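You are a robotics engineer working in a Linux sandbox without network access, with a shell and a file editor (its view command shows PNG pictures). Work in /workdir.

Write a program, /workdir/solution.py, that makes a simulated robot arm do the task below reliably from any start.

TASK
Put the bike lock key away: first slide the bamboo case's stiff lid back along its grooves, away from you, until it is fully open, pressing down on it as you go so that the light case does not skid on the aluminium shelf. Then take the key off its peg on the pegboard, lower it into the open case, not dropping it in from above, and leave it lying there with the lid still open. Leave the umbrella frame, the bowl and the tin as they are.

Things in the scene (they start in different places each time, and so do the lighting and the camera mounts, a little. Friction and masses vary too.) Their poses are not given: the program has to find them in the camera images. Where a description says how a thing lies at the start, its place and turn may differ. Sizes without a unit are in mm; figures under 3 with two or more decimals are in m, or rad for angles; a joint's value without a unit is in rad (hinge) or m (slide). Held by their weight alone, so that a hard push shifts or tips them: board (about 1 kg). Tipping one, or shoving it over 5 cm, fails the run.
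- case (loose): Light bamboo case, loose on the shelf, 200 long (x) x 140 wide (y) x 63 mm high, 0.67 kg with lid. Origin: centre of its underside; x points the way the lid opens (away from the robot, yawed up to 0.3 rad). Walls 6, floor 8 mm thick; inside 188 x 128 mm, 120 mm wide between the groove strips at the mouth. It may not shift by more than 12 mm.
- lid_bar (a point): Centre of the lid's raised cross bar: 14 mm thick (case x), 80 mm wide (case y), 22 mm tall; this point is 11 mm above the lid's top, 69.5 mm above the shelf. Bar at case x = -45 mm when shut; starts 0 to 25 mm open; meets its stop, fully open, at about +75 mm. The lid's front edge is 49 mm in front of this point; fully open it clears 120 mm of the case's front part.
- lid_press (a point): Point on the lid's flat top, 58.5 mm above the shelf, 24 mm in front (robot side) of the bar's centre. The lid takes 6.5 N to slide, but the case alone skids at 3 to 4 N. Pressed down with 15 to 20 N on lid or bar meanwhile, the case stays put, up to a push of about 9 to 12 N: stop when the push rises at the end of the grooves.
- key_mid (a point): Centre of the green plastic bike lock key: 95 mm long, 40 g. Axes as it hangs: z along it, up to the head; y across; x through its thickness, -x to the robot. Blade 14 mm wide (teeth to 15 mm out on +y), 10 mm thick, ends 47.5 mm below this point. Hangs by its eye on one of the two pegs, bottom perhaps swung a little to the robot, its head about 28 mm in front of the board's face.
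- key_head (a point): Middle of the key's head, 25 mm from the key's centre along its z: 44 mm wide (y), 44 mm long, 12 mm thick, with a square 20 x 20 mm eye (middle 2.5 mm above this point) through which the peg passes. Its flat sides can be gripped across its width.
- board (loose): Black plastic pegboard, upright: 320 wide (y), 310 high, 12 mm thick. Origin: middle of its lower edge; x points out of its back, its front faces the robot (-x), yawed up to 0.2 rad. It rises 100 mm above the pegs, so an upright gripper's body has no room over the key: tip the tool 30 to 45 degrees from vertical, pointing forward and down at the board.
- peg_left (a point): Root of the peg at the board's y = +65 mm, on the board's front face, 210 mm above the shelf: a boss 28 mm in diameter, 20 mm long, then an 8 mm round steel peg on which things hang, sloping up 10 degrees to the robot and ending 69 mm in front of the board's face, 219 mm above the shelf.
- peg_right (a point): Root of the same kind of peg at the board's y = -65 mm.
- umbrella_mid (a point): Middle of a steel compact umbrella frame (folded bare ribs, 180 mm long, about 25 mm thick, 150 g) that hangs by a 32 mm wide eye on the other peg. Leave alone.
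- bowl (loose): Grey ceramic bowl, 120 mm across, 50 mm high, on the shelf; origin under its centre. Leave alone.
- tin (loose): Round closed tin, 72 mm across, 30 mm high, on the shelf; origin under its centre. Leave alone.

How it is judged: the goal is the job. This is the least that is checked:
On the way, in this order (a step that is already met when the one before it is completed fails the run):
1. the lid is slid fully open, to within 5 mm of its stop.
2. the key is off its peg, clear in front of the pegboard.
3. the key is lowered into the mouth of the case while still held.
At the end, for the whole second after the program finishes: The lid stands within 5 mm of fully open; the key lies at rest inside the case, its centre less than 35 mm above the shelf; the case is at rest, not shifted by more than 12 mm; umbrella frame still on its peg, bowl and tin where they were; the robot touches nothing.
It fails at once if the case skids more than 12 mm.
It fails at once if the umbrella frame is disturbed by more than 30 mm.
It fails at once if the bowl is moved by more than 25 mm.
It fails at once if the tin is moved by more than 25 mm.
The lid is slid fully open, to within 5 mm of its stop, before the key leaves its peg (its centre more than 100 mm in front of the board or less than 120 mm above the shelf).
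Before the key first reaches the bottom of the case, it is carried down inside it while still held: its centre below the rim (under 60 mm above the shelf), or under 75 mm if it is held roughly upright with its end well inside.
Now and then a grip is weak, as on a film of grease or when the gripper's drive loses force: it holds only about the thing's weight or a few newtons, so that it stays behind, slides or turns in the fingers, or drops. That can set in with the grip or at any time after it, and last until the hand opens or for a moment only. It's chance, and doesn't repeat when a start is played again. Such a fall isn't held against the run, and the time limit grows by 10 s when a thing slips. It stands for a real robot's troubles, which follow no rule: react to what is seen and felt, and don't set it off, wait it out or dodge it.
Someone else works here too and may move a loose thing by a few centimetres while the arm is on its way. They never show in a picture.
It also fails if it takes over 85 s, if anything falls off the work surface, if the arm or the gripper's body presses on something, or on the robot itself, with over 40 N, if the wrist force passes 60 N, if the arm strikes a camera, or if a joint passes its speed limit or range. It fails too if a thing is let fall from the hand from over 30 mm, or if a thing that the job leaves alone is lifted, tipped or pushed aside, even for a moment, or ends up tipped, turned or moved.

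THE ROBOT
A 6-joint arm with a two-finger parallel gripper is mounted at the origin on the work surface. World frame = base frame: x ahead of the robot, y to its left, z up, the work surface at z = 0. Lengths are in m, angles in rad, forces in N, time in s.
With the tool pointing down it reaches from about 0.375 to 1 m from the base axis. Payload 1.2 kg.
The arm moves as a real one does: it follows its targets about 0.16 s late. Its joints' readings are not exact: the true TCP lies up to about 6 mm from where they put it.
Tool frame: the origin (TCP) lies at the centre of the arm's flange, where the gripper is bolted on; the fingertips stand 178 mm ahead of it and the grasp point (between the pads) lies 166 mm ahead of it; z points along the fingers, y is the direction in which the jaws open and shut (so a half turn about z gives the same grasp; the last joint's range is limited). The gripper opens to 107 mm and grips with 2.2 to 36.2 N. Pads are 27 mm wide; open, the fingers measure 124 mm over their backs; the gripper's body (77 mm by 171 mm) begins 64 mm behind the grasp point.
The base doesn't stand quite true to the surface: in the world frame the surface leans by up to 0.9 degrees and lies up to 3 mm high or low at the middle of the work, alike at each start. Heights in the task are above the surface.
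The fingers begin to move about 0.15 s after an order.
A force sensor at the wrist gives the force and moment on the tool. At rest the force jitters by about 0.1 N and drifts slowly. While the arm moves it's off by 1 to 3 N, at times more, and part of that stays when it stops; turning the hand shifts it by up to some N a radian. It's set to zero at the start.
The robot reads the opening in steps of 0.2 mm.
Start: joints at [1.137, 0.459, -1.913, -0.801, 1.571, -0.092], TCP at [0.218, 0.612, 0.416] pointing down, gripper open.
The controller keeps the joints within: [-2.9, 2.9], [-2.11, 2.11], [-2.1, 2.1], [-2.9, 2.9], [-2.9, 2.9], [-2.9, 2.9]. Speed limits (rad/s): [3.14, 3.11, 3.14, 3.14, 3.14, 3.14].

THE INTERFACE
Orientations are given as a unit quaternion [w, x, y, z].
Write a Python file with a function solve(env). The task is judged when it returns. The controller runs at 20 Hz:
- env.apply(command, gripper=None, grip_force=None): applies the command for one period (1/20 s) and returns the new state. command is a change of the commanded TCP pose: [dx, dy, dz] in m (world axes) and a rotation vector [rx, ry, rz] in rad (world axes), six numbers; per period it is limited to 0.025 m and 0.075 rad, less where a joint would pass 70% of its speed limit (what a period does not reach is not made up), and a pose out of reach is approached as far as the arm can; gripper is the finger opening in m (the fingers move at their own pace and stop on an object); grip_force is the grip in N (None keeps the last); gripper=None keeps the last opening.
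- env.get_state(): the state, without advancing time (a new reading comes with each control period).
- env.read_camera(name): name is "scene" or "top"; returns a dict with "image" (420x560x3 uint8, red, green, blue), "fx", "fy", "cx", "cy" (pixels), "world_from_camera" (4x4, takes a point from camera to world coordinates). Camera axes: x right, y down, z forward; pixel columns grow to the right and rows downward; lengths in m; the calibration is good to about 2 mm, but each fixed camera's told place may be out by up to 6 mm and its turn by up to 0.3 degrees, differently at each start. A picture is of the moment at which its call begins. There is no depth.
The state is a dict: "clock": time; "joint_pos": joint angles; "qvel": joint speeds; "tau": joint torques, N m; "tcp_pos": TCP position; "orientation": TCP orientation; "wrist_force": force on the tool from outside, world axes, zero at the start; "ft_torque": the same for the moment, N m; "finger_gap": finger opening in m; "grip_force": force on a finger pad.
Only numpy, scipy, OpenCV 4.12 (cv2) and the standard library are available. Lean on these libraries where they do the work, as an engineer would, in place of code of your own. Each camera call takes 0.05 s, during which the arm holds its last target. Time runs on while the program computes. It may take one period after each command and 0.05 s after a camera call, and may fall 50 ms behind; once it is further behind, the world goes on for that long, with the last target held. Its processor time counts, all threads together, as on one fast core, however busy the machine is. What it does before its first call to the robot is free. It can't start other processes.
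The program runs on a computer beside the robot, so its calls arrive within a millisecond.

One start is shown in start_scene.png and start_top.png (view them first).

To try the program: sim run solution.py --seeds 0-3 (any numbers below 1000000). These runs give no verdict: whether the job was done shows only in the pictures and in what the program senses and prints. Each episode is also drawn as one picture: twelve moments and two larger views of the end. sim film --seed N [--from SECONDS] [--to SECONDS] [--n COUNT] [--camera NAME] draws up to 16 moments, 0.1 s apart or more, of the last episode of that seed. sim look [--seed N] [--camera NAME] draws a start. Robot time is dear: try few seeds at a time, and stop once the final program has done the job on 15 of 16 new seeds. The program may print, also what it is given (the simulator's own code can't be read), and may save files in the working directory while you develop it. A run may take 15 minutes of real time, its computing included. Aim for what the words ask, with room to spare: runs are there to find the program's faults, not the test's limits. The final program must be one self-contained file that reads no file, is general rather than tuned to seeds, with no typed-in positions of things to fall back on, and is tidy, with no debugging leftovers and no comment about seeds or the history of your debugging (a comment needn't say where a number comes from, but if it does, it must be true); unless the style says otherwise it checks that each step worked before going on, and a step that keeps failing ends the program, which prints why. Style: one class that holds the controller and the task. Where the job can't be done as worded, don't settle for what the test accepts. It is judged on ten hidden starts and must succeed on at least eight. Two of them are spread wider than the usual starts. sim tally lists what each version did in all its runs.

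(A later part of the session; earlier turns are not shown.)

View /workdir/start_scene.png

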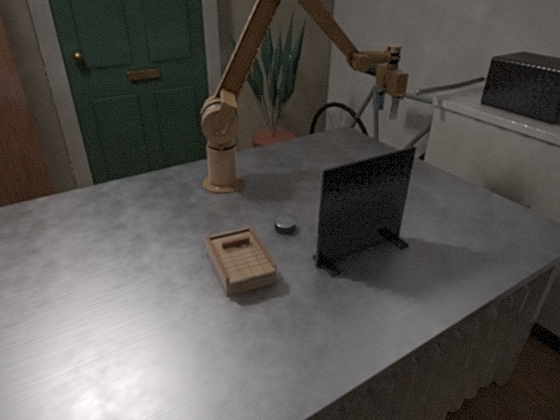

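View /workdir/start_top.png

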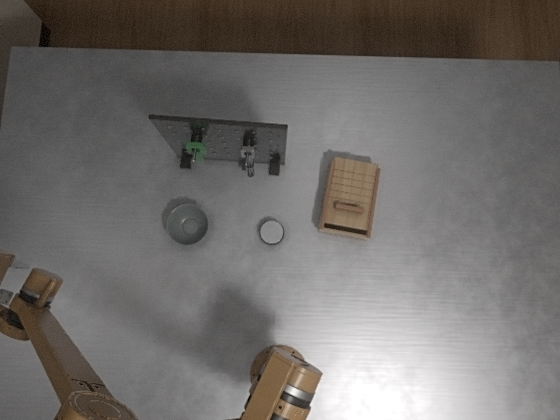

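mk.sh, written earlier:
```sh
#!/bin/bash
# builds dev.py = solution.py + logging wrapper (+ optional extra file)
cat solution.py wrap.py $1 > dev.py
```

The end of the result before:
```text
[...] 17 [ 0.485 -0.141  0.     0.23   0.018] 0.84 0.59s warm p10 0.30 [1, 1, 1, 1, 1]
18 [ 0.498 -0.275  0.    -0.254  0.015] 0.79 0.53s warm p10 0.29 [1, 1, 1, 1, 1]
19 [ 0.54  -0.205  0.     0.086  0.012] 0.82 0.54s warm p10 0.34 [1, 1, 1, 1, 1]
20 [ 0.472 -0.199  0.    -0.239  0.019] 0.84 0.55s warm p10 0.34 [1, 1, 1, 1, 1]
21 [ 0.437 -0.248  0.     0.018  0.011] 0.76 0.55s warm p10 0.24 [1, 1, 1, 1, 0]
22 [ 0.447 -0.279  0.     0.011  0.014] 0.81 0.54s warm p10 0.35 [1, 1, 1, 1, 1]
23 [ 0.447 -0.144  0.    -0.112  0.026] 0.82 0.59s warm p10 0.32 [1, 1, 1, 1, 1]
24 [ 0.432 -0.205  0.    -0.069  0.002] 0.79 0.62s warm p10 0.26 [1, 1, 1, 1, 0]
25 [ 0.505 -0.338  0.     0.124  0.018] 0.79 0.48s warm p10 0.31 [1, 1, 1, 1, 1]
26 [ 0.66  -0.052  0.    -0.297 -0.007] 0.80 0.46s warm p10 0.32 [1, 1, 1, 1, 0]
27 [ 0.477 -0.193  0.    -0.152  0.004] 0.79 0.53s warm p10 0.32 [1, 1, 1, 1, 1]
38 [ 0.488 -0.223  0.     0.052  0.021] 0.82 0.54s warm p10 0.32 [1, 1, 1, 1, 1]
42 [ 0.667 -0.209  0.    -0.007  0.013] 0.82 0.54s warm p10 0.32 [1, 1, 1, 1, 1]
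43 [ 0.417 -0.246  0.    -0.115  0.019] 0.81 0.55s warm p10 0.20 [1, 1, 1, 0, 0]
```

```bash
cd /workdir; sim run solution.py --seeds 200-207 > f1.txt; grep -v -e printed -e drawn f1.txt
```

```text
seed 200: ran (49.68 s, 1.88 s of it while the program computed)
  peaks (forces smoothed over 0.04 s; joint_speed as a share of its limit): {'wrist_N': 23.84, 'joint_speed': 0.37}
      5.0 s  case at [ 0.458 -0.257  0.    -0.19   0.012], board at [ 0.508  0.27   0.    -0.178  0.   ]
     26.6 s  the lid is open to its stop
     47.2 s  the key lies in the open case
seed 201: ran (48.41 s, 2.01 s of it while the program computed)
  peaks (forces smoothed over 0.04 s; joint_speed as a share of its limit): {'wrist_N': 22.63, 'joint_speed': 0.37}
      5.0 s  case at [ 0.597 -0.205  0.     0.059  0.016], board at [0.647 0.099 0.    0.153 0.   ]
     25.6 s  the lid is open to its stop
     45.8 s  the key lies in the open case
seed 202: ran (50.08 s, 1.98 s of it while the program computed)
  peaks (forces smoothed over 0.04 s; joint_speed as a share of its limit): {'wrist_N': 22.67, 'joint_speed': 0.37}
      5.0 s  case at [ 0.543 -0.331  0.     0.12   0.01 ], board at [ 0.629  0.208  0.    -0.124  0.   ]
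     26.0 s  the lid is open to its stop
     47.6 s  the key lies in the open case
seed 203: ran (49.23 s, 1.93 s of it while the program computed)
  peaks (forces smoothed over 0.04 s; joint_speed as a share of its limit): {'wrist_N': 23.1, 'joint_speed': 0.37}
      5.0 s  case at [ 0.46  -0.269  0.    -0.157  0.007], board at [0.531 0.252 0.    0.092 0.   ]
     25.7 s  the lid is open to its stop
     46.7 s  the key lies in the open case
seed 204: ran (44.95 s, 1.85 s of it while the program computed)
  peaks (forces smoothed over 0.04 s; joint_speed as a share of its limit): {'wrist_N': 23.09, 'joint_speed': 0.37}
      5.0 s  case at [ 0.5   -0.069  0.    -0.172  0.002], board at [0.646 0.193 0.    0.186 0.   ]
     24.2 s  the lid is open to its stop
     42.5 s  the key lies in the open case
seed 205: ran (45.24 s, 1.29 s of it while the program computed)
  peaks (forces smoothed over 0.04 s; joint_speed as a share of its limit): {'wrist_N': 22.62, 'joint_speed': 0.37}
      5.0 s  case at [ 0.673 -0.187  0.    -0.195  0.002], board at [ 0.549  0.122  0.    -0.044  0.   ]
     29.6 s  the lid is open to its stop
     42.1 s  the key has shifted in the fingers
    Stopped: there is no room to lay the key in the case
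seed 206: ran (49.02 s, 1.92 s of it while the program computed)
  peaks (forces smoothed over 0.04 s; joint_speed as a share of its limit): {'wrist_N': 22.65, 'joint_speed': 0.37}
      5.0 s  case at [ 0.612 -0.129  0.    -0.11   0.021], board at [0.572 0.305 0.    0.05  0.   ]
     26.2 s  the lid is open to its stop
     46.5 s  the key lies in the open case
seed 207: ran (47.53 s, 1.98 s of it while the program computed)
  peaks (forces smoothed over 0.04 s; joint_speed as a share of its limit): {'wrist_N': 23.39, 'joint_speed': 0.37}
      5.0 s  case at [ 0.451 -0.105  0.     0.043  0.02 ], board at [0.526 0.184 0.    0.065 0.   ]
     25.9 s  the lid is open to its stop
     45.0 s  the key lies in the open case
8 run
```

```bash
cd /workdir; cat f1.txt | tail -30; cat solution.py
```

```bash
cd /workdir; ls pics | grep 205; cat dv.py mc.py mk.sh ed.py; sim tally | tail -20
```

```text
     24.2 s  the lid is open to its stop
     42.5 s  the key lies in the open case
seed 205: ran (45.24 s, 1.29 s of it while the program computed)
  peaks (forces smoothed over 0.04 s; joint_speed as a share of its limit): {'wrist_N': 22.62, 'joint_speed': 0.37}
  printed:
      5.0 s  case at [ 0.673 -0.187  0.    -0.195  0.002], board at [ 0.549  0.122  0.    -0.044  0.   ]
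     29.6 s  the lid is open to its stop
     42.1 s  the key has shifted in the fingers
    Stopped: there is no room to lay the key in the case
seed 206: ran (49.02 s, 1.92 s of it while the program computed)
  peaks (forces smoothed over 0.04 s; joint_speed as a share of its limit): {'wrist_N': 22.65, 'joint_speed': 0.37}
  printed:
      5.0 s  case at [ 0.612 -0.129  0.    -0.11   0.021], board at [0.572 0.305 0.    0.05  0.   ]
     26.2 s  the lid is open to its stop
     46.5 s  the key lies in the open case
seed 207: ran (47.53 s, 1.98 s of it while the program computed)
  peaks (forces smoothed over 0.04 s; joint_speed as a share of its limit): {'wrist_N': 23.39, 'joint_speed': 0.37}
  printed:
      5.0 s  case at [ 0.451 -0.105  0.     0.043  0.02 ], board at [0.526 0.184 0.    0.065 0.   ]
     25.9 s  the lid is open to its stop
     45.0 s  the key lies in the open case
seed 200 drawn, picture: /workdir/pics/film_74_200.png
seed 201 drawn, picture: /workdir/pics/film_74_201.png
seed 202 drawn, picture: /workdir/pics/film_74_202.png
seed 203 drawn, picture: /workdir/pics/film_74_203.png
seed 204 drawn, picture: /workdir/pics/film_74_204.png
seed 205 drawn, picture: /workdir/pics/film_74_205.png
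seed 206 drawn, picture: /workdir/pics/film_74_206.png
seed 207 drawn, picture: /workdir/pics/film_74_207.png
8 run
"""Slide the bamboo case open, take the key off its peg and lay it in the case.

Poses of the case and the board are arrays [x, y, z, yaw, lid travel]. The key's frame has
its origin in the middle of its head. Hand positions are those of the grasp point.
"""
import itertools
from types import SimpleNamespace

import cv2
import numpy as np
from scipy.interpolate import BPoly, make_interp_spline
from scipy.ndimage import map_coordinates
from scipy.optimize import approx_fprime, least_squares, minimize
from scipy.spatial import cKDTree
from scipy.spatial.transform import Rotation as Rot


def boxes(*rows):
    """Rows of (x0, x1, y0, y1, z0, z1) in mm, as an array of low and high corners in m."""
    return np.array(rows, float).reshape(-1, 3, 2).transpose(0, 2, 1) / 1000


DT = 0.05
UP = np.array([0.0, 0.0, 1.0])
NO_BOXES = boxes()

# Arm and hand
SHOULDER, UPPER_ARM, FOREARM, WRIST_LINK, FLANGE, SIDE_OFFSET = 0.2636, 0.5184, 0.3791, 0.1538, 0.0402, 0.06
TOOL_MOUNT = Rot.from_matrix([[0, -1, 0], [0, 0, -1], [1, 0, 0]])
JOINT_RANGE = np.array([2.8, 2.0, 2.08, 2.8, 2.8, 2.8])  # a little inside the controller's limits
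GRASP, TIP, FINGER = 0.166, 0.012, 0.0085  # flange to grasp point, on to the tips, a finger's thickness
HAND_BODY = boxes((-24, 24, -86, 86, -160, -64), (-56, -24, -16, 16, -100, -64))
DRIFT = 4.0  # allowance for the force reading's shift as the hand turns, N per rad

# Case, in its own frame with the lid shut
CASE_WALLS = boxes((-100, 100, -70, 70, 0, 8), (-100, 100, 60, 70, 0, 63), (-100, 100, -70, -60, 0, 63),
                   (-100, -94, -70, 70, 0, 63), (94, 100, -70, 70, 0, 53.5))
CASE_LID = boxes((-94, 98, -63, 63, 53.5, 58.5), (-52, -38, -40, 40, 58.5, 80.5))
UNDER_CASE = boxes((-100, 100, -70, 70, -100, 8))  # keeps a fitted key from sinking through the floor
CASE_FLOOR, LID_TOP, CASE_RIM = 0.008, 0.0585, 0.063
LID_FRONT, BAR_FACE, LID_TRAVEL = -0.094, -0.052, 0.120

# Board, in its own frame
BOARD = boxes((-6, 6, -160, 160, 0, 310), (-40, 58, 115, 146, 0, 6), (-40, 58, -146, -115, 0, 6))
PEG_Y, PEG_END, PEG_SLOPE = 0.065, -0.075, np.radians(10)
HANGING_HEAD, HANGING_SWING = np.array([-0.034, 0.0, 0.2035]), 0.08
OFF_PEG = -0.102  # x at which the key and the fingers are past the peg's end

# Key, in its own frame
KEY = boxes((-6, 6, -22, 22, 12.5, 22), (-6, 6, -22, 22, -22, -7.5), (-6, 6, -22, -10, -22, 22),
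            (-6, 6, 10, 22, -22, 22), (-5, 5, -9, 9, -72.5, -22))
KEY_TIP, KEY_MIDDLE, KEY_CENTROID, KEY_TOP = -0.0725, -0.025, -0.018, 0.022
HEAD_WIDTH, BLADE_WIDTH = 0.044, 0.022

# Things to leave alone, as (radius, height)
BOWL_PROFILE = np.array([[0, 3], [26, 3], [46, 24], [58, 49]]) / 1000
BOWL_RIM, TIN_RIM = (0.060, 0.050), (0.036, 0.030)

# Seeing
SEEN, RIM_SEEN = 0.5, 0.58  # edge support from which an outline or a round rim counts as found
PLAINLY_SEEN = 0.7  # support at which a search need go no further
BASE_ZONE = 0.2  # whatever is seen nearer the origin than this belongs to the robot
LID_SIGHT_ERROR = 0.007  # how far the cameras may misjudge a lid that was felt at its stop

# Handling
PRESS = 18.5  # on the lid while it slides, N
FIRM_GRIP, LIGHT_GRIP = 25.0, 3.5  # the light grip lets the key turn between the pads
PEG_TILT, LEAST_PEG_TILT = 0.70, 0.47  # of the hand, from vertical
PEG_GAP, RELEASE = 0.080, 0.010  # the opening at the peg, and how far it widens to let go
KEY_PLACE = -0.030  # case x at which the key's middle is laid
HOVER = 0.095  # height from which the key is lowered


# ---------------------------------------------------------------- geometry

def about(axis, angle):
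    return Rot.from_euler(axis, angle)


def heading(yaw):
    return np.array([np.cos(yaw), np.sin(yaw), 0.0])


def smooth(u):
    return u * u * (3 - 2 * u)


def hand_rotation(yaw, tilt=0.0, spin=0.0):
    """Fingers down, tipped forward by tilt; without spin the jaws move across the heading."""
    return Rot.from_euler("ZYZ", [yaw, np.pi - tilt, spin])


def to_world(pose, point):
    return about("z", pose[3]).apply(point) + pose[:3]


def to_local(pose, point):
    return about("z", -pose[3]).apply(point - pose[:3])


def grid(*axes):
    return np.stack(np.meshgrid(*axes, indexing="ij"), -1).reshape(-1, len(axes))


def span(half, step):
    count = round(half / step)
    return np.arange(-count, count + 1) * step


def fill(solids, step):
    """Points throughout the boxes, their faces included."""
    return np.vstack([grid(*[np.linspace(a, b, 2 + int((b - a) / step)) for a, b in zip(*box)])
                      for box in solids])


def box_edges(solids, step=0.008):
    """Points along the boxes' edges, with each one's direction and the index of its box."""
    points, directions, owners = [], [], []
    for index, box in enumerate(solids):
        for axis, i, j in itertools.product(range(3), (0, 1), (0, 1)):
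            count = int((box[1, axis] - box[0, axis]) / step)
            edge = np.tile(np.roll([0, box[i, (axis + 1) % 3], box[j, (axis + 2) % 3]], axis), (count, 1))
            edge[:, axis] = np.linspace(*box[:, axis], 2 * count + 1)[1::2]
            points.append(edge)
            directions += [np.eye(3)[axis]] * count
            owners += [index] * count
    return np.vstack(points), np.array(directions), np.array(owners)


def box_distance(points, solids):
    """Signed distance from each point to the nearest box."""
    beyond = np.abs(points[:, None] - solids.mean(1)) - (solids[:, 1] - solids[:, 0]) / 2
    return (np.linalg.norm(np.maximum(beyond, 0), axis=2) + np.minimum(beyond.max(2), 0)).min(1)


def behind_boxes(points, eye, solids):
    ray = (eye - points)[:, None] + 1e-9
    low = (solids[:, 0] + 3e-4 - points[:, None]) / ray
    high = (solids[:, 1] - 3e-4 - points[:, None]) / ray
    enter, leave = np.minimum(low, high).max(2), np.maximum(low, high).min(2)
    return ((enter < leave) & (leave > 0)).any(1)


def case_boxes(pose):
    return np.concatenate([CASE_WALLS, CASE_LID + [pose[4], 0, 0]])


def peg_boxes(key_peg_y):
    """Both pegs, and the umbrella frame under the one that the key is not on."""
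    peg, umbrella = boxes((-76, -6, -14, 14, 196, 226), (-56, -6, -18, 18, 20, 230))
    side = np.array([0, key_peg_y, 0])
    return np.array([peg + side, peg - side, umbrella - side])


def bowl_distance(points):
    """Signed distance from the bowl, which counts as solid from its wall down to the shelf."""
    radius, height = np.hypot(points[:, 0], points[:, 1]), points[:, 2]
    offsets, pieces = np.c_[radius, height][:, None] - BOWL_PROFILE[:-1], np.diff(BOWL_PROFILE, axis=0)
    share = np.clip((offsets * pieces).sum(2) / (pieces ** 2).sum(1), 0, 1)
    distance = np.linalg.norm(offsets - share[..., None] * pieces, axis=2).min(1)
    beneath = height < np.interp(radius, *BOWL_PROFILE.T, right=-np.inf)
    return np.where(beneath, -distance, distance) - 0.003


def tin_distance(points):
    return np.maximum(np.hypot(points[:, 0], points[:, 1]) - TIN_RIM[0], points[:, 2] - TIN_RIM[1])


# ---------------------------------------------------------------- kinematics

def arm_frames(joints):
    """Elbow, wrist and hand pivot positions, the pitch axis and the hand's rotation."""
    base = about("z", joints[0])
    pitches = np.cumsum([joints[1], -joints[2], joints[3]])
    links = np.c_[np.sin(pitches), np.zeros(3), np.cos(pitches)] * [[UPPER_ARM], [FOREARM], [WRIST_LINK]]
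    elbow, wrist, pivot = base.apply(np.cumsum(links, 0) + [0, SIDE_OFFSET, SHOULDER])
    rotation = base * Rot.from_euler("YZY", [pitches[2], joints[4], -joints[5]]) * TOOL_MOUNT
    return elbow, wrist, pivot, base.apply([0, 1, 0]), rotation


def forward(joints):
    _, _, pivot, _, rotation = arm_frames(joints)
    return pivot + rotation.apply(UP) * (FLANGE + GRASP), rotation


def inverse(position, rotation, slack=0.0):
    """Joints with the wrist folded back (joint 5 negative), or None if out of range."""
    pivot = position - rotation.apply(UP) * (FLANGE + GRASP)
    reach = np.sqrt(pivot[0] ** 2 + pivot[1] ** 2 - SIDE_OFFSET ** 2)
    base = np.arctan2(pivot[1], pivot[0]) - np.arctan2(SIDE_OFFSET, reach)
    pitch, swing, roll = (about("z", -base) * rotation * TOOL_MOUNT.inv()).as_euler("YZY") + [np.pi, 0, np.pi]
    out, up = reach - WRIST_LINK * np.sin(pitch), pivot[2] - SHOULDER - WRIST_LINK * np.cos(pitch)
    cosine = (out ** 2 + up ** 2 - UPPER_ARM ** 2 - FOREARM ** 2) / (2 * UPPER_ARM * FOREARM)
    bend = np.arccos(np.clip(cosine, -1, 1))
    lean = np.arctan2(out, up) - np.arctan2(FOREARM * np.sin(bend), UPPER_ARM + FOREARM * np.cos(bend))
    joints = (np.array([base, lean, -bend, pitch - lean - bend, -swing, -roll]) + np.pi) % (2 * np.pi) - np.pi
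    return joints if cosine < 0.97 and (np.abs(joints) < JOINT_RANGE + slack).all() else None


def arm_balls(joints):
    """Centres and radii of balls that cover the arm up to the flange."""
    elbow, wrist, pivot, side, rotation = arm_frames(joints)
    tool = rotation.apply(UP)
    links = [(SHOULDER * UP + SIDE_OFFSET * side, elbow, 0.035),
             (elbow - 0.06 * side, elbow + 0.05 * side, 0.065),
             (elbow - 0.06 * side, wrist - 0.06 * side, 0.03),
             (wrist - 0.10 * side, wrist, 0.038),
             (wrist, pivot, 0.03),
             (pivot - 0.04 * tool, pivot + 0.04 * tool, 0.03)]
    balls = np.vstack([np.linspace([*a, r], [*b, r], 2 + int(np.linalg.norm(b - a) / r)) for a, b, r in links])
    return balls[:, :3], balls[:, 3]


def finger_boxes(gap):
    inner, outer = gap * 500, (gap / 2 + FINGER) * 1000
    return boxes((-13.5, 13.5, inner, outer, -64, 12), (-13.5, 13.5, -outer, -inner, -64, 12))


def tip_corners(rotation, gap=0.0):
    """The fingertips' outer corners, in world axes from the grasp point."""
    return rotation.apply(grid([-0.0135, 0.0135], [-gap / 2 - FINGER, gap / 2 + FINGER], [TIP]))


# ---------------------------------------------------------------- pictures

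def make_view(shots, shift, state):
    """Average the shots of one camera and work out the picture's edges and colours."""
    shot = shots[0]
    image = np.mean([s["image"] for s in shots], 0, dtype=np.float32)
    mixed = cv2.transform(image, np.float32([[1 / 3, 1 / 3, 1 / 3], [3, 0, -3], [-1.5, 3, -1.5]]))
    dx, dy = (cv2.Sobel(mixed, cv2.CV_32F, *order, scale=1 / 8) for order in ((1, 0), (0, 1)))
    tensor = cv2.merge([cv2.transform(a * b, np.ones((1, 3), np.float32)) for a, b in ((dx, dx), (dx, dy), (dy, dy))])
    tensor /= (cv2.blur(mixed[..., 0], (9, 9))[..., None] + 15) ** 2
    colour = np.log(cv2.GaussianBlur(image, (0, 0), 0.6) + 8)
    colour -= np.median(colour[160:330:4, 100:460:4], axis=(0, 1))
    red, green, blue = cv2.split(colour)
    frame = shot["world_from_camera"]
    return SimpleNamespace(
        tensor=tensor, warmth=red - blue, green=(green - (red + blue) / 2) * (green > red),
        axes=frame[:3, :3], eye=frame[:3, 3] + shift, focal=np.array([shot["fx"], shot["fy"]]),
        centre=np.array([shot["cx"], shot["cy"]]), joints=state["joint_pos"], gap=state["finger_gap"])


def project(view, points):
    seen = (points - view.eye) @ view.axes
    return seen[..., :2] / seen[..., 2:] * view.focal + view.centre


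def unproject(view, pixel, height):
    ray = view.axes @ np.append((pixel - view.centre) / view.focal, 1)
    return view.eye + ray * (height - view.eye[2]) / ray[2]


def behind_robot(view, points):
    centres, radii = arm_balls(view.joints)
    rays = points - view.eye
    rays /= np.linalg.norm(rays, axis=1, keepdims=True)
    centres = centres - view.eye
    hidden = ((centres ** 2).sum(1) - (rays @ centres.T) ** 2 < (radii + 0.005) ** 2).any(1)
    position, rotation = forward(view.joints)
    hand = np.concatenate([HAND_BODY, finger_boxes(view.gap)])
    back = rotation.inv()
    return hidden | behind_boxes(back.apply(points - position), back.apply(view.eye - position), hand)


def blobs(mask):
    """Area and centroid of each connected patch."""
    closed = cv2.morphologyEx(mask.astype(np.uint8), cv2.MORPH_CLOSE, np.ones((5, 5), np.uint8))
    _, _, stats, centroids = cv2.connectedComponentsWithStats(closed)
    return list(zip(stats[1:, cv2.CC_STAT_AREA], centroids[1:]))


def box_model(fixed, sliding=NO_BOXES):
    points, directions, owners = box_edges(np.concatenate([fixed, sliding]))
    return SimpleNamespace(fixed=fixed, sliding=sliding, points=points, directions=directions,
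                           slides=owners >= len(fixed))


def ring_model(radius, height):
    turns = about("z", np.linspace(0, 2 * np.pi, 32, endpoint=False))
    return SimpleNamespace(fixed=NO_BOXES, sliding=NO_BOXES, points=turns.apply([radius, 0, height]),
                           directions=turns.apply([0, 1, 0]), slides=np.zeros(len(turns), bool))


def outline(view, model, pose):
    """The model's edge points that the camera sees at this pose, and how to weigh them."""
    solids = np.concatenate([model.fixed, model.sliding + [pose[4], 0, 0]])
    points = model.points + np.outer(model.slides, [pose[4], 0, 0])
    world = to_world(pose, points)
    corners = points[:, None, None] + grid(*[[-4e-4, 4e-4]] * 3)[:, None]
    buried = ((corners > solids[:, 0]) & (corners < solids[:, 1])).all(3).any(2).sum(1)
    facing = (buried != 4) & (buried != 8) & ~behind_boxes(points, to_local(pose, view.eye), solids)
< truncated lines 323-897 >
...else:
            raise RuntimeError("the board does not stay in one place")
        standoff, yaw = (self.position, self.rotation), self.poses["board"][3]
        ahead, tilt = heading(yaw), max(outer_tilt, LEAST_PEG_TILT)
        target = self.on_peg(x) - 0.004 * ahead
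        self.tare()
        bump = 0.8 + DRIFT * (tilt - outer_tilt)
        if not self.move(target, hand_rotation(yaw, tilt), speed=0.06,
                         stop=lambda: np.linalg.norm(self.side_force()) > bump):
            self.report("the fingers touched something on their way to the key")
            self.step(self.measured()[0] - 0.008 * ahead)
        if (target - self.position) @ ahead < 0.018 and self.close_on_head():
            back = self.rotation.inv()
            self.held = back.apply(0.004 * ahead), back * Rot.from_euler("ZY", [yaw, HANGING_SWING])
            if self.draw_off(x, tilt, outer_tilt):
                clear = self.position - 0.025 * ahead
                self.move(clear, hand_rotation(yaw, self.steepest_tilt(clear, LEAST_PEG_TILT)), speed=0.2)
                return True
        self.held = None
        self.step(self.measured()[0], gap=PEG_GAP)
        self.wait(0.45)
        self.move(*standoff, speed=0.1)
        return False

    # ------------------------------------------------------------ a key that got away

    def locate_key(self):
        """Returns (board x, None) for a key that hangs, or (None, pose) for one that lies."""
        top, floor = self.look_over(), self.poses["case"][2]
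        key = key_silhouette(top)
        if key is None:
            raise RuntimeError("the key is not to be seen")
        spot = unproject(top, key.centroid, floor)
        self.find_bowl_and_tin(top, spot)
        hanging_misfit, peg_x = self.fit_hanging(key)
        if peg_x is not None and to_local(self.poses["board"], spot)[0] > 0:
            return peg_x, None  # seen against the board's face, so it cannot be on the shelf
        lying_misfit, lying = self.fit_lying(key)
        return (peg_x, None) if hanging_misfit < lying_misfit else (None, lying)

    def fit_hanging(self, key):
        yaw = self.poses["board"][3]
        if np.linalg.norm(project(key.view, self.on_peg(-0.05)) - key.centroid) > 20:
            return np.inf, None

        def place(x):
            return (self.on_peg(HANGING_HEAD[0] - 0.004 * x[0]) + 0.002 * x[1] * heading(yaw + np.pi / 2),
                    Rot.from_euler("ZY", [yaw + 0.05 * x[2], HANGING_SWING + 0.05 * x[3]]))

        def on_the_peg(x, _):
            return np.r_[5 * (x[0] - np.clip(x[0], -1, 10)), 0.5 * x[1:]]

        _, misfit, best = fit_key(key, place, np.zeros(4), self.hidden, on_the_peg)
        return misfit, HANGING_HEAD[0] - 0.004 * max(best[0], 0)

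    def fit_lying(self, key):
        floor, on_blade = self.poses["case"][2], KEY_EDGES[::3, 2] < -0.04

        def room(points):
            return np.minimum(self.obstacle_distance(points, pegs=False), points[:, 2] - floor)

        def place(x):
            rotation = Rot.from_euler("ZYZ", 0.05 * x[3:] + [0, np.pi / 2, 0])
            middle = unproject(key.view, key.centroid + x[:2], floor + 0.002 * x[2])
            return middle - rotation.apply(UP) * KEY_CENTROID, rotation

        def resting(x, points):
            """Sunk into nothing, supported under both head and blade, low and not rolled over."""
            gaps = room(points[::3])
            supports = np.maximum([gaps[on_blade].min(), gaps[~on_blade].min()], 0)
            return np.r_[1000 * np.minimum(gaps + 0.001, 0), 1500 * supports, 2 * x[2], 0.5 * x[4], 3 * x[5]]

        def lowered(yaw, pitch):
            """Start from where the key, let down from above, first touches something."""
            for height in np.arange(45.0, 2, -1.5):
                x = np.array([0, 0, height, yaw / 0.05, pitch / 0.05, 0])
                position, rotation = place(x)
                if np.mean(room(rotation.apply(KEY_EDGES[::3]) + position) < 0.002) > 0.04:
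                    break
            return x

        direction = np.linalg.eigh(np.cov(key.border.T))[1][:, 1]
        axis = unproject(key.view, key.centroid + direction, 0) - unproject(key.view, key.centroid, 0)
        yaw = np.arctan2(axis[1], axis[0])
        fits = [fit_key(key, place, lowered(yaw + turn, pitch), self.hidden, resting)
                for turn in (0, np.pi) for pitch in (0, -0.5, 0.5)]
        _, misfit, best = min(fits, key=lambda fit: fit[0])
        return misfit, place(best)

    def plan_pick(self, head, attitude):
        """The plainest grip on a lying key that has room: place, rotation and opening."""
        axis = attitude.apply(UP)
        yaw = np.arctan2(axis[1], axis[0])
        options = []
        for (along, width), tilt, skew, turn, spare in itertools.product(
                ((0.0, HEAD_WIDTH), (-0.040, BLADE_WIDTH), (-0.056, BLADE_WIDTH)),
                (0, 0.3, -0.3, 0.5, -0.5, 0.7, -0.7, 0.9, -0.9), (0, 0.25, -0.25, 0.5, -0.5), (0, np.pi),
                (0.032, 0.018)):
            rotation = hand_rotation(yaw + skew + turn, tilt)
            corners = tip_corners(rotation)
            lowest = corners[corners[:, 2] < corners[:, 2].min() + 1e-4].mean(0)
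            position = head + along * axis - lowest * [0.6, 0.6, 1] - 0.004 * UP
            gap = width * np.cos(skew) + (0.044 if along == 0 else 0.027) * abs(np.sin(skew)) + spare
            options.append((abs(tilt) + 2 * abs(skew) - 10 * along + 50 * (0.032 - spare), position, rotation, gap))
        best = None
        for awkward, position, rotation, gap in sorted(options, key=lambda option: option[0]):
            if best and 0.012 - 0.003 * awkward < best[0]:
                break
            room = self.clearance(inverse(position + 0.005 * UP, rotation), gap, margin=0.008)
            if room > 0.002:
                lifted = (inverse(position + share * self.way_out(rotation), rotation) for share in (0.33, 0.66, 1))
                room = min(room, *(self.clearance(joints, gap, margin=0.008) for joints in lifted))
            merit = min(room, 0.012) - 0.003 * awkward
            if room > 0.002 and (best is None or merit > best[0]):
                best = merit, position, rotation, gap
        if best is None:
            raise RuntimeError("the key lies where the hand cannot get at it")
        return best[1:]

    @staticmethod
    def way_out(rotation):
        """From a grip on the shelf to a place above it, partly back along the fingers."""
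        return 0.1 * UP - 0.04 * rotation.apply(UP) * [1, 1, 0]

    def draw_from_under_lid(self, head, attitude):
        """Bring the gripped key out into the case's mouth. Returns the shift made."""
        case = self.poses["case"]
        rearmost = to_local(case, attitude.apply(KEY_EDGES) + head)[:, 0].max()
        shift = -max(rearmost + 0.008 - (LID_FRONT + case[4]), 0) * heading(case[3])
        self.move(self.position + 0.003 * UP)
        self.move(self.position + shift, speed=0.05)
        return shift

    def pick_up(self, head, attitude):
        """Pick a lying key up. False if it is not in the hand afterwards."""
        position, rotation, gap = self.plan_pick(head, attitude)
        above = position + self.way_out(rotation)
        self.travel(above, rotation, gap=gap)
        self.tare()

        def touched():
            return self.force()[2] > 2.5 or np.linalg.norm(self.side_force()) > 0.7

        if self.move(position + 0.12 * (above - position), speed=0.1, stop=touched):
            landed = self.creep(-self.way_out(rotation) / 0.1, 0.022, 0.015, touched)
        else:
            landed = self.measured()[0]
        if landed is not None:
            self.step(landed + 0.0015 * UP)
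        if self.position[2] < position[2] + 0.008:
            for opening in np.linspace(gap, 0, 14):
                self.step(gap=opening, grip=8.0)
            self.wait(0.4, grip=FIRM_GRIP)
            if not self.grip_slipped():
                across = rotation.apply([0, 1, 0])
                across *= np.sign(across @ attitude.apply([0, 1, 0]))
                squared = Rot.align_vectors([across], [attitude.apply([0, 1, 0])])[0]
                offset = rotation.inv().apply(squared.apply(head - self.position)) * [1, 0, 1]
                self.held = offset, rotation.inv() * squared * attitude
        if self.held is None:
            self.wait(0.3, gap=gap)
        elif self.in_case(head, attitude):
            above += self.draw_from_under_lid(head, attitude)
        self.move(above, speed=0.15)
        return self.held is not None and not self.grip_slipped()

    # ------------------------------------------------------------ laying the key down

    def plan_laying(self):
        """Choose the hand's rotation, and its way from the key's first contact to lying flat."""
        case, gap = self.poses["case"], self.state["finger_gap"] + RELEASE
        floor = to_world(case, [KEY_PLACE, 0, CASE_FLOOR])
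        plans = []
        for turn, tilt in itertools.product((0, 0.5, -0.5, 1.0, -1.0, 1.57, -1.57, 2.3, -2.3),
                                            (0, 0.25, -0.25, 0.45, -0.45)):
            rotation, ahead = hand_rotation(case[3] + turn, tilt), heading(case[3] + turn)
            head, axis = rotation.apply(self.held[0]), (rotation * self.held[1]).apply(UP)
            flat = Rot.align_vectors([ahead if axis @ ahead > -0.3 else -ahead], [axis])[0]
            low_end = head + axis * (KEY_TIP if axis[2] > 0 else KEY_TOP)
            pivot = floor + flat.apply(low_end - head - KEY_MIDDLE * axis) + 0.004 * UP
            way = pivot - Rot.from_rotvec(np.outer(np.linspace(0, 1, 12), flat.as_rotvec())).apply(low_end)
            lowest = floor[2] - tip_corners(rotation)[:, 2].min() + 0.002
            way[:, 2] = np.maximum(way[:, 2], lowest)
            awkward = 1.2 * flat.magnitude() + max(0.6 * tilt, -1.5 * tilt) + 0.5 * abs(turn)
            plans.append((awkward, rotation, way, lowest))
        for _, rotation, way, lowest in sorted(plans, key=lambda plan: plan[0]):
            checked = way[[-1, 6, 0, 0, -1]] + np.outer([0.012, 0.012, 0.012, HOVER, HOVER], UP)
            if all(self.clearance(inverse(position, rotation), gap) > 0.007 for position in checked):
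                return rotation, way, lowest
        raise RuntimeError("there is no room to lay the key in the case")

    def feel_key_in_hand(self, surface):
        """Press the key's end on a surface at this height and find it from the force and moment.

        A key too loose to press with hangs straight down.
        """
        self.wait(0.3)
        if self.force()[2] < 4:
            self.creep(-UP, 0.005, 0.003, lambda: self.force()[2] > 4)
        wrench = self.mean_wrench() - self.zero
        flange, jaws = self.state["tcp_pos"], self.rotation.apply([0, 1, 0])
        ahead = np.cross(jaws, UP)
        end = (surface + 0.003 - self.measured()[0][2]) * UP
        if wrench[2] > 2:
            reach = ((surface + 0.003 - flange[2]) * wrench[:3] @ ahead - wrench[3:] @ jaws) / wrench[2]
            end += (reach + (flange - self.measured()[0]) @ ahead) * ahead
        axis = -end / np.linalg.norm(end)
        back = self.rotation.inv()
        self.held = back.apply(end - KEY_TIP * axis), back * Rot.align_vectors([axis, jaws], [UP, [0, 1, 0]])[0]

    def lay_key(self):
        """Carry the key down to the case's floor and lay it flat. False if it was lost on the way."""
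        for _ in range(5):
            rotation, way, lowest = self.plan_laying()
            if not self.travel(way[0] + HOVER * UP, rotation, stop=self.grip_slipped):
                return False
            if self.has_moved("case"):
                continue
            self.tare()
            pushes = [0.0, 0.0]

            def touched():
                pushes.append(self.force()[2])
                return np.mean(pushes[-3:]) > 1.8 or np.linalg.norm(self.side_force()) > 0.6 or self.grip_slipped()

            if self.move(way[0] + 0.010 * UP, speed=0.07, stop=touched):
                self.creep(-UP, self.position[2] - lowest - 0.003, 0.018, touched)
            landing = self.measured()[0]
            early = landing[2] - way[0, 2]
            self.step(landing)
            if early < 0.009 and not self.grip_slipped():
                self.turn_flat(way, lowest)
                return True
            if not self.grip_slipped():
                self.report("the key has shifted in the fingers")
                self.feel_key_in_hand(self.poses["case"][2] + (CASE_FLOOR if early < 0.042 else CASE_RIM))
            self.move(way[0] + HOVER * UP, speed=0.2)
            if self.grip_slipped():
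                return False
        raise RuntimeError("the key will not go into the case")

    def turn_flat(self, way, lowest):
        """With a light grip, swing the hand down about the key's resting end, and let go."""
        self.wait(0.25, grip=LIGHT_GRIP)
        shares = np.linspace(0, 1, len(way))
        way = way + np.outer(1 - shares, self.position - way[0]) + np.outer(shares ** 2, (lowest - way[-1, 2]) * UP)
        way[:, 2] = np.clip(way[:, 2], min(lowest, way[0, 2]), way[0, 2])
        arc = make_interp_spline(shares, way, k=1)
        width = self.state["finger_gap"]
        if not self.follow(lambda u: (arc(u), self.rotation), speed=0.04,
                           stop=lambda: np.linalg.norm(self.force()) > 6 or self.state["finger_gap"] < width - 0.0015):
            self.step(self.measured()[0] + 0.001 * UP, gap=width + RELEASE)
        self.wait(0.2)
        self.wait(0.5, gap=width + RELEASE)
        self.held = None
        self.move(self.position + 0.02 * UP, speed=0.06)
        self.move(self.position + (HOVER - 0.01) * UP, speed=0.25)

    def in_case(self, head, attitude):
        x, y, z = to_local(self.poses["case"], head + KEY_MIDDLE * attitude.apply(UP))
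        return abs(x) < 0.094 and abs(y) < 0.064 and z < 0.033

    # ------------------------------------------------------------ the task

    def run(self):
        self.fold_wrist()
        self.survey()
        self.open_lid()
        peg_x, lying = HANGING_HEAD[0], None
        for _ in range(4):
            holding = self.pick_up(*lying) if lying else self.take_from_peg(peg_x)
            laid = holding and self.lay_key()
            if not laid:
                self.report("the key is not in the hand")
            self.held = None
            peg_x, lying = self.locate_key()
            if laid and lying and self.in_case(*lying):
                if self.lid_opening() < LID_TRAVEL - LID_SIGHT_ERROR:
                    raise RuntimeError("the key is in the case, but the lid is no longer fully open")
                self.report("the key lies in the open case")
                return
        raise RuntimeError("the key keeps getting away")


def solve(env):
    try:
        KeyStower(env).run()
    except RuntimeError as reason:
        print(f"Stopped: {reason}")
```

```text
film_74_205.png
import sys,pickle,numpy as np,cv2
from solution import *
from v import save,grid as G
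def groups(k):
    log,pics=pickle.load(open(f'data/run{k}.pkl','rb'));g=[]
    for n,s,c in pics:
        if g and g[-1][0]==n and g[-1][1]['clock']==s['clock']: g[-1][2].append(c)
        else: g.append((n,s,[c]))
    return g
def V(g): return make_view(g[2][:3],np.zeros(3),g[1])
def draw(v,name,pose,f=5,h=55,gain=1.4):
    o=outline(v,MODELS[name],pose);uv=project(v,to_world(pose,o.points+np.outer(o.slides,[pose[4],0,0])));c=((uv.max(0)+uv.min(0))/2).astype(int)
    M=np.array([[f,0,-f*(c[0]-h)],[0,f,-f*(c[1]-h)]],float)
    im=np.clip(cv2.warpAffine(v.image,M,(2*h*f,2*h*f),flags=cv2.INTER_CUBIC)*gain,0,255).astype(np.uint8)
    for u in (uv-c+h)*f: cv2.circle(im,tuple(np.round(u).astype(int)),1,(0,255,255),-1)
    return im
class Env:
    def get_state(s): return dict(orientation=[0,1,0,0],tcp_pos=np.zeros(3),clock=0,finger_gap=.044)
K=KeyStower(Env())
from solution import *
import time,sys
class Env:
    def get_state(s): return dict(orientation=[0,1,0,0],tcp_pos=np.zeros(3),clock=0,finger_gap=.044)
L=[((.46,-.256,.27),(.554,.183,0),1,(.424,.231),(.408,-.006)),((.452,-.208,-.24),(.55,.119,-.09),-1,(.377,.219),(.389,-.008)),((.408,-.314,.05),(.504,.281,.1),-1,(.322,.209),(.422,.008)),
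((.593,-.261,-.25),(.613,.291,.136),1,(.413,.253),(.44,.05)),((.549,-.282,-.28),(.64,.151,.175),-1,(.415,.189),(.407,.023)),((.487,-.139,.225),(.541,.147,-.02),-1,(.406,.239),(.405,.074)),((.453,-.152,-.3),(.625,.26,0),-1,(.399,.192),(.398,.065))]
rng=np.random.default_rng(0);res=[]
k=KeyStower(Env());k.report=lambda t:0
print(k.tucked)
for c,b,side,bw,tn in L:
    k.poses=dict(case=np.array([*c[:2],0,c[2],.12]),board=np.array([*b[:2],0,b[2],0]),bowl=np.array([*bw,0,0,0]),tin=np.array([*tn,0,0,0]));k.peg_y=side*.065
    n=0
    while n<14:
        a=k.on_peg(-.09);u=rng.uniform()**2;p=a+(k.poses['case'][:3]-a)*u+rng.normal(0,.035,3);p[2]=.006
        att=Rot.from_euler('ZY',[rng.uniform(-np.pi,np.pi),np.pi/2]);head=p+att.apply([0,0,.025])
        if k.obstacle_distance(att.apply(KEY_EDGES)+head).min()<0 or to_local(k.poses['board'],p)[0]>0: continue
        n+=1;k.held=None;t=time.time()
        try:
            st='pick';pos,rot,gap=k.plan_pick(head,att);tp=time.time()-t
            ab=inverse(pos+k.way_out(rot),rot);st='route in';k.plan_route(k.lookout,ab,gap)
            y=rot.apply([0,1,0]);y*=np.sign(y@att.apply([0,1,0]));sq=Rot.align_vectors([y],[att.apply([0,1,0])])[0]
            k.held=rot.inv().apply(sq.apply(head-pos))*[1,0,1],rot.inv()*sq*att
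            st='lay';r,way,low=k.plan_laying();st='route out';k.plan_route(ab,inverse(way[0]+HOVER*UP,r),.044);st='ok'
        except RuntimeError: pass
        res.append(st)
        if st!='ok':print(st,to_local(k.poses['board'],p).round(3),round(att.as_euler('ZYZ')[0],1),round(time.time()-t,1))
import collections;print(collections.Counter(res))
#!/bin/bash
# builds dev.py = solution.py + logging wrapper (+ optional extra file)
cat solution.py wrap.py $1 > dev.py
s=open('solution.py').read()
def rep(a,b):
    global s
    assert a in s,a
    s=s.replace(a,b)
def between(a,b,t):
    global s
    i=s.index(a);j=s.index(b,i);s=s[:i]+t+s[j:]
def done(): open('solution.py','w').write(s)
versions 1-20: 48 runs
version 21, dev_21.py: 1 runs, on seeds 21; peak wrist force 23 N, highest fall 18 mm, largest shift of a thing to be left alone 9 mm
version 22, dev_1.py: 1 runs, on seeds 1; peak wrist force 23 N, highest fall 101 mm, largest shift of a thing to be left alone 9 mm
version 23, dev_9.py: 1 runs, on seeds 9; peak wrist force 23 N, highest fall 90 mm, largest shift of a thing to be left alone 9 mm
version 24, dev_26.py: 1 runs, on seeds 26; peak wrist force 23 N, highest fall 70 mm, largest shift of a thing to be left alone 9 mm
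version 25, dev.py: 1 runs, on seeds 30; peak wrist force 23 N, highest fall 0 mm, largest shift of a thing to be left alone 9 mm
version 26, dev_26.py: 1 runs, on seeds 26; peak wrist force 23 N, highest fall 70 mm, largest shift of a thing to be left alone 9 mm
version 27, dev.py: 1 runs, on seeds 30; peak wrist force 23 N, highest fall 0 mm, largest shift of a thing to be left alone 9 mm
version 28, dev_26.py: 1 runs, on seeds 26; peak wrist force 23 N, highest fall 80 mm, largest shift of a thing to be left alone 9 mm
version 29, dev.py: 1 runs, on seeds 31; peak wrist force 23 N, highest fall 0 mm, largest shift of a thing to be left alone 9 mm
version 30, solution.py: 8 runs, on seeds 100-107; peak wrist force 23 N, highest fall 1 mm, largest shift of a thing to be left alone 10 mm
version 31, dev.py: 1 runs, on seeds 102; peak wrist force 0 N, highest fall 0 mm, largest shift of a thing to be left alone 10 mm
version 32, solution.py as it stands: 8 runs, on seeds 200-207; peak wrist force 24 N, highest fall 1 mm, largest shift of a thing to be left alone 9 mm
```

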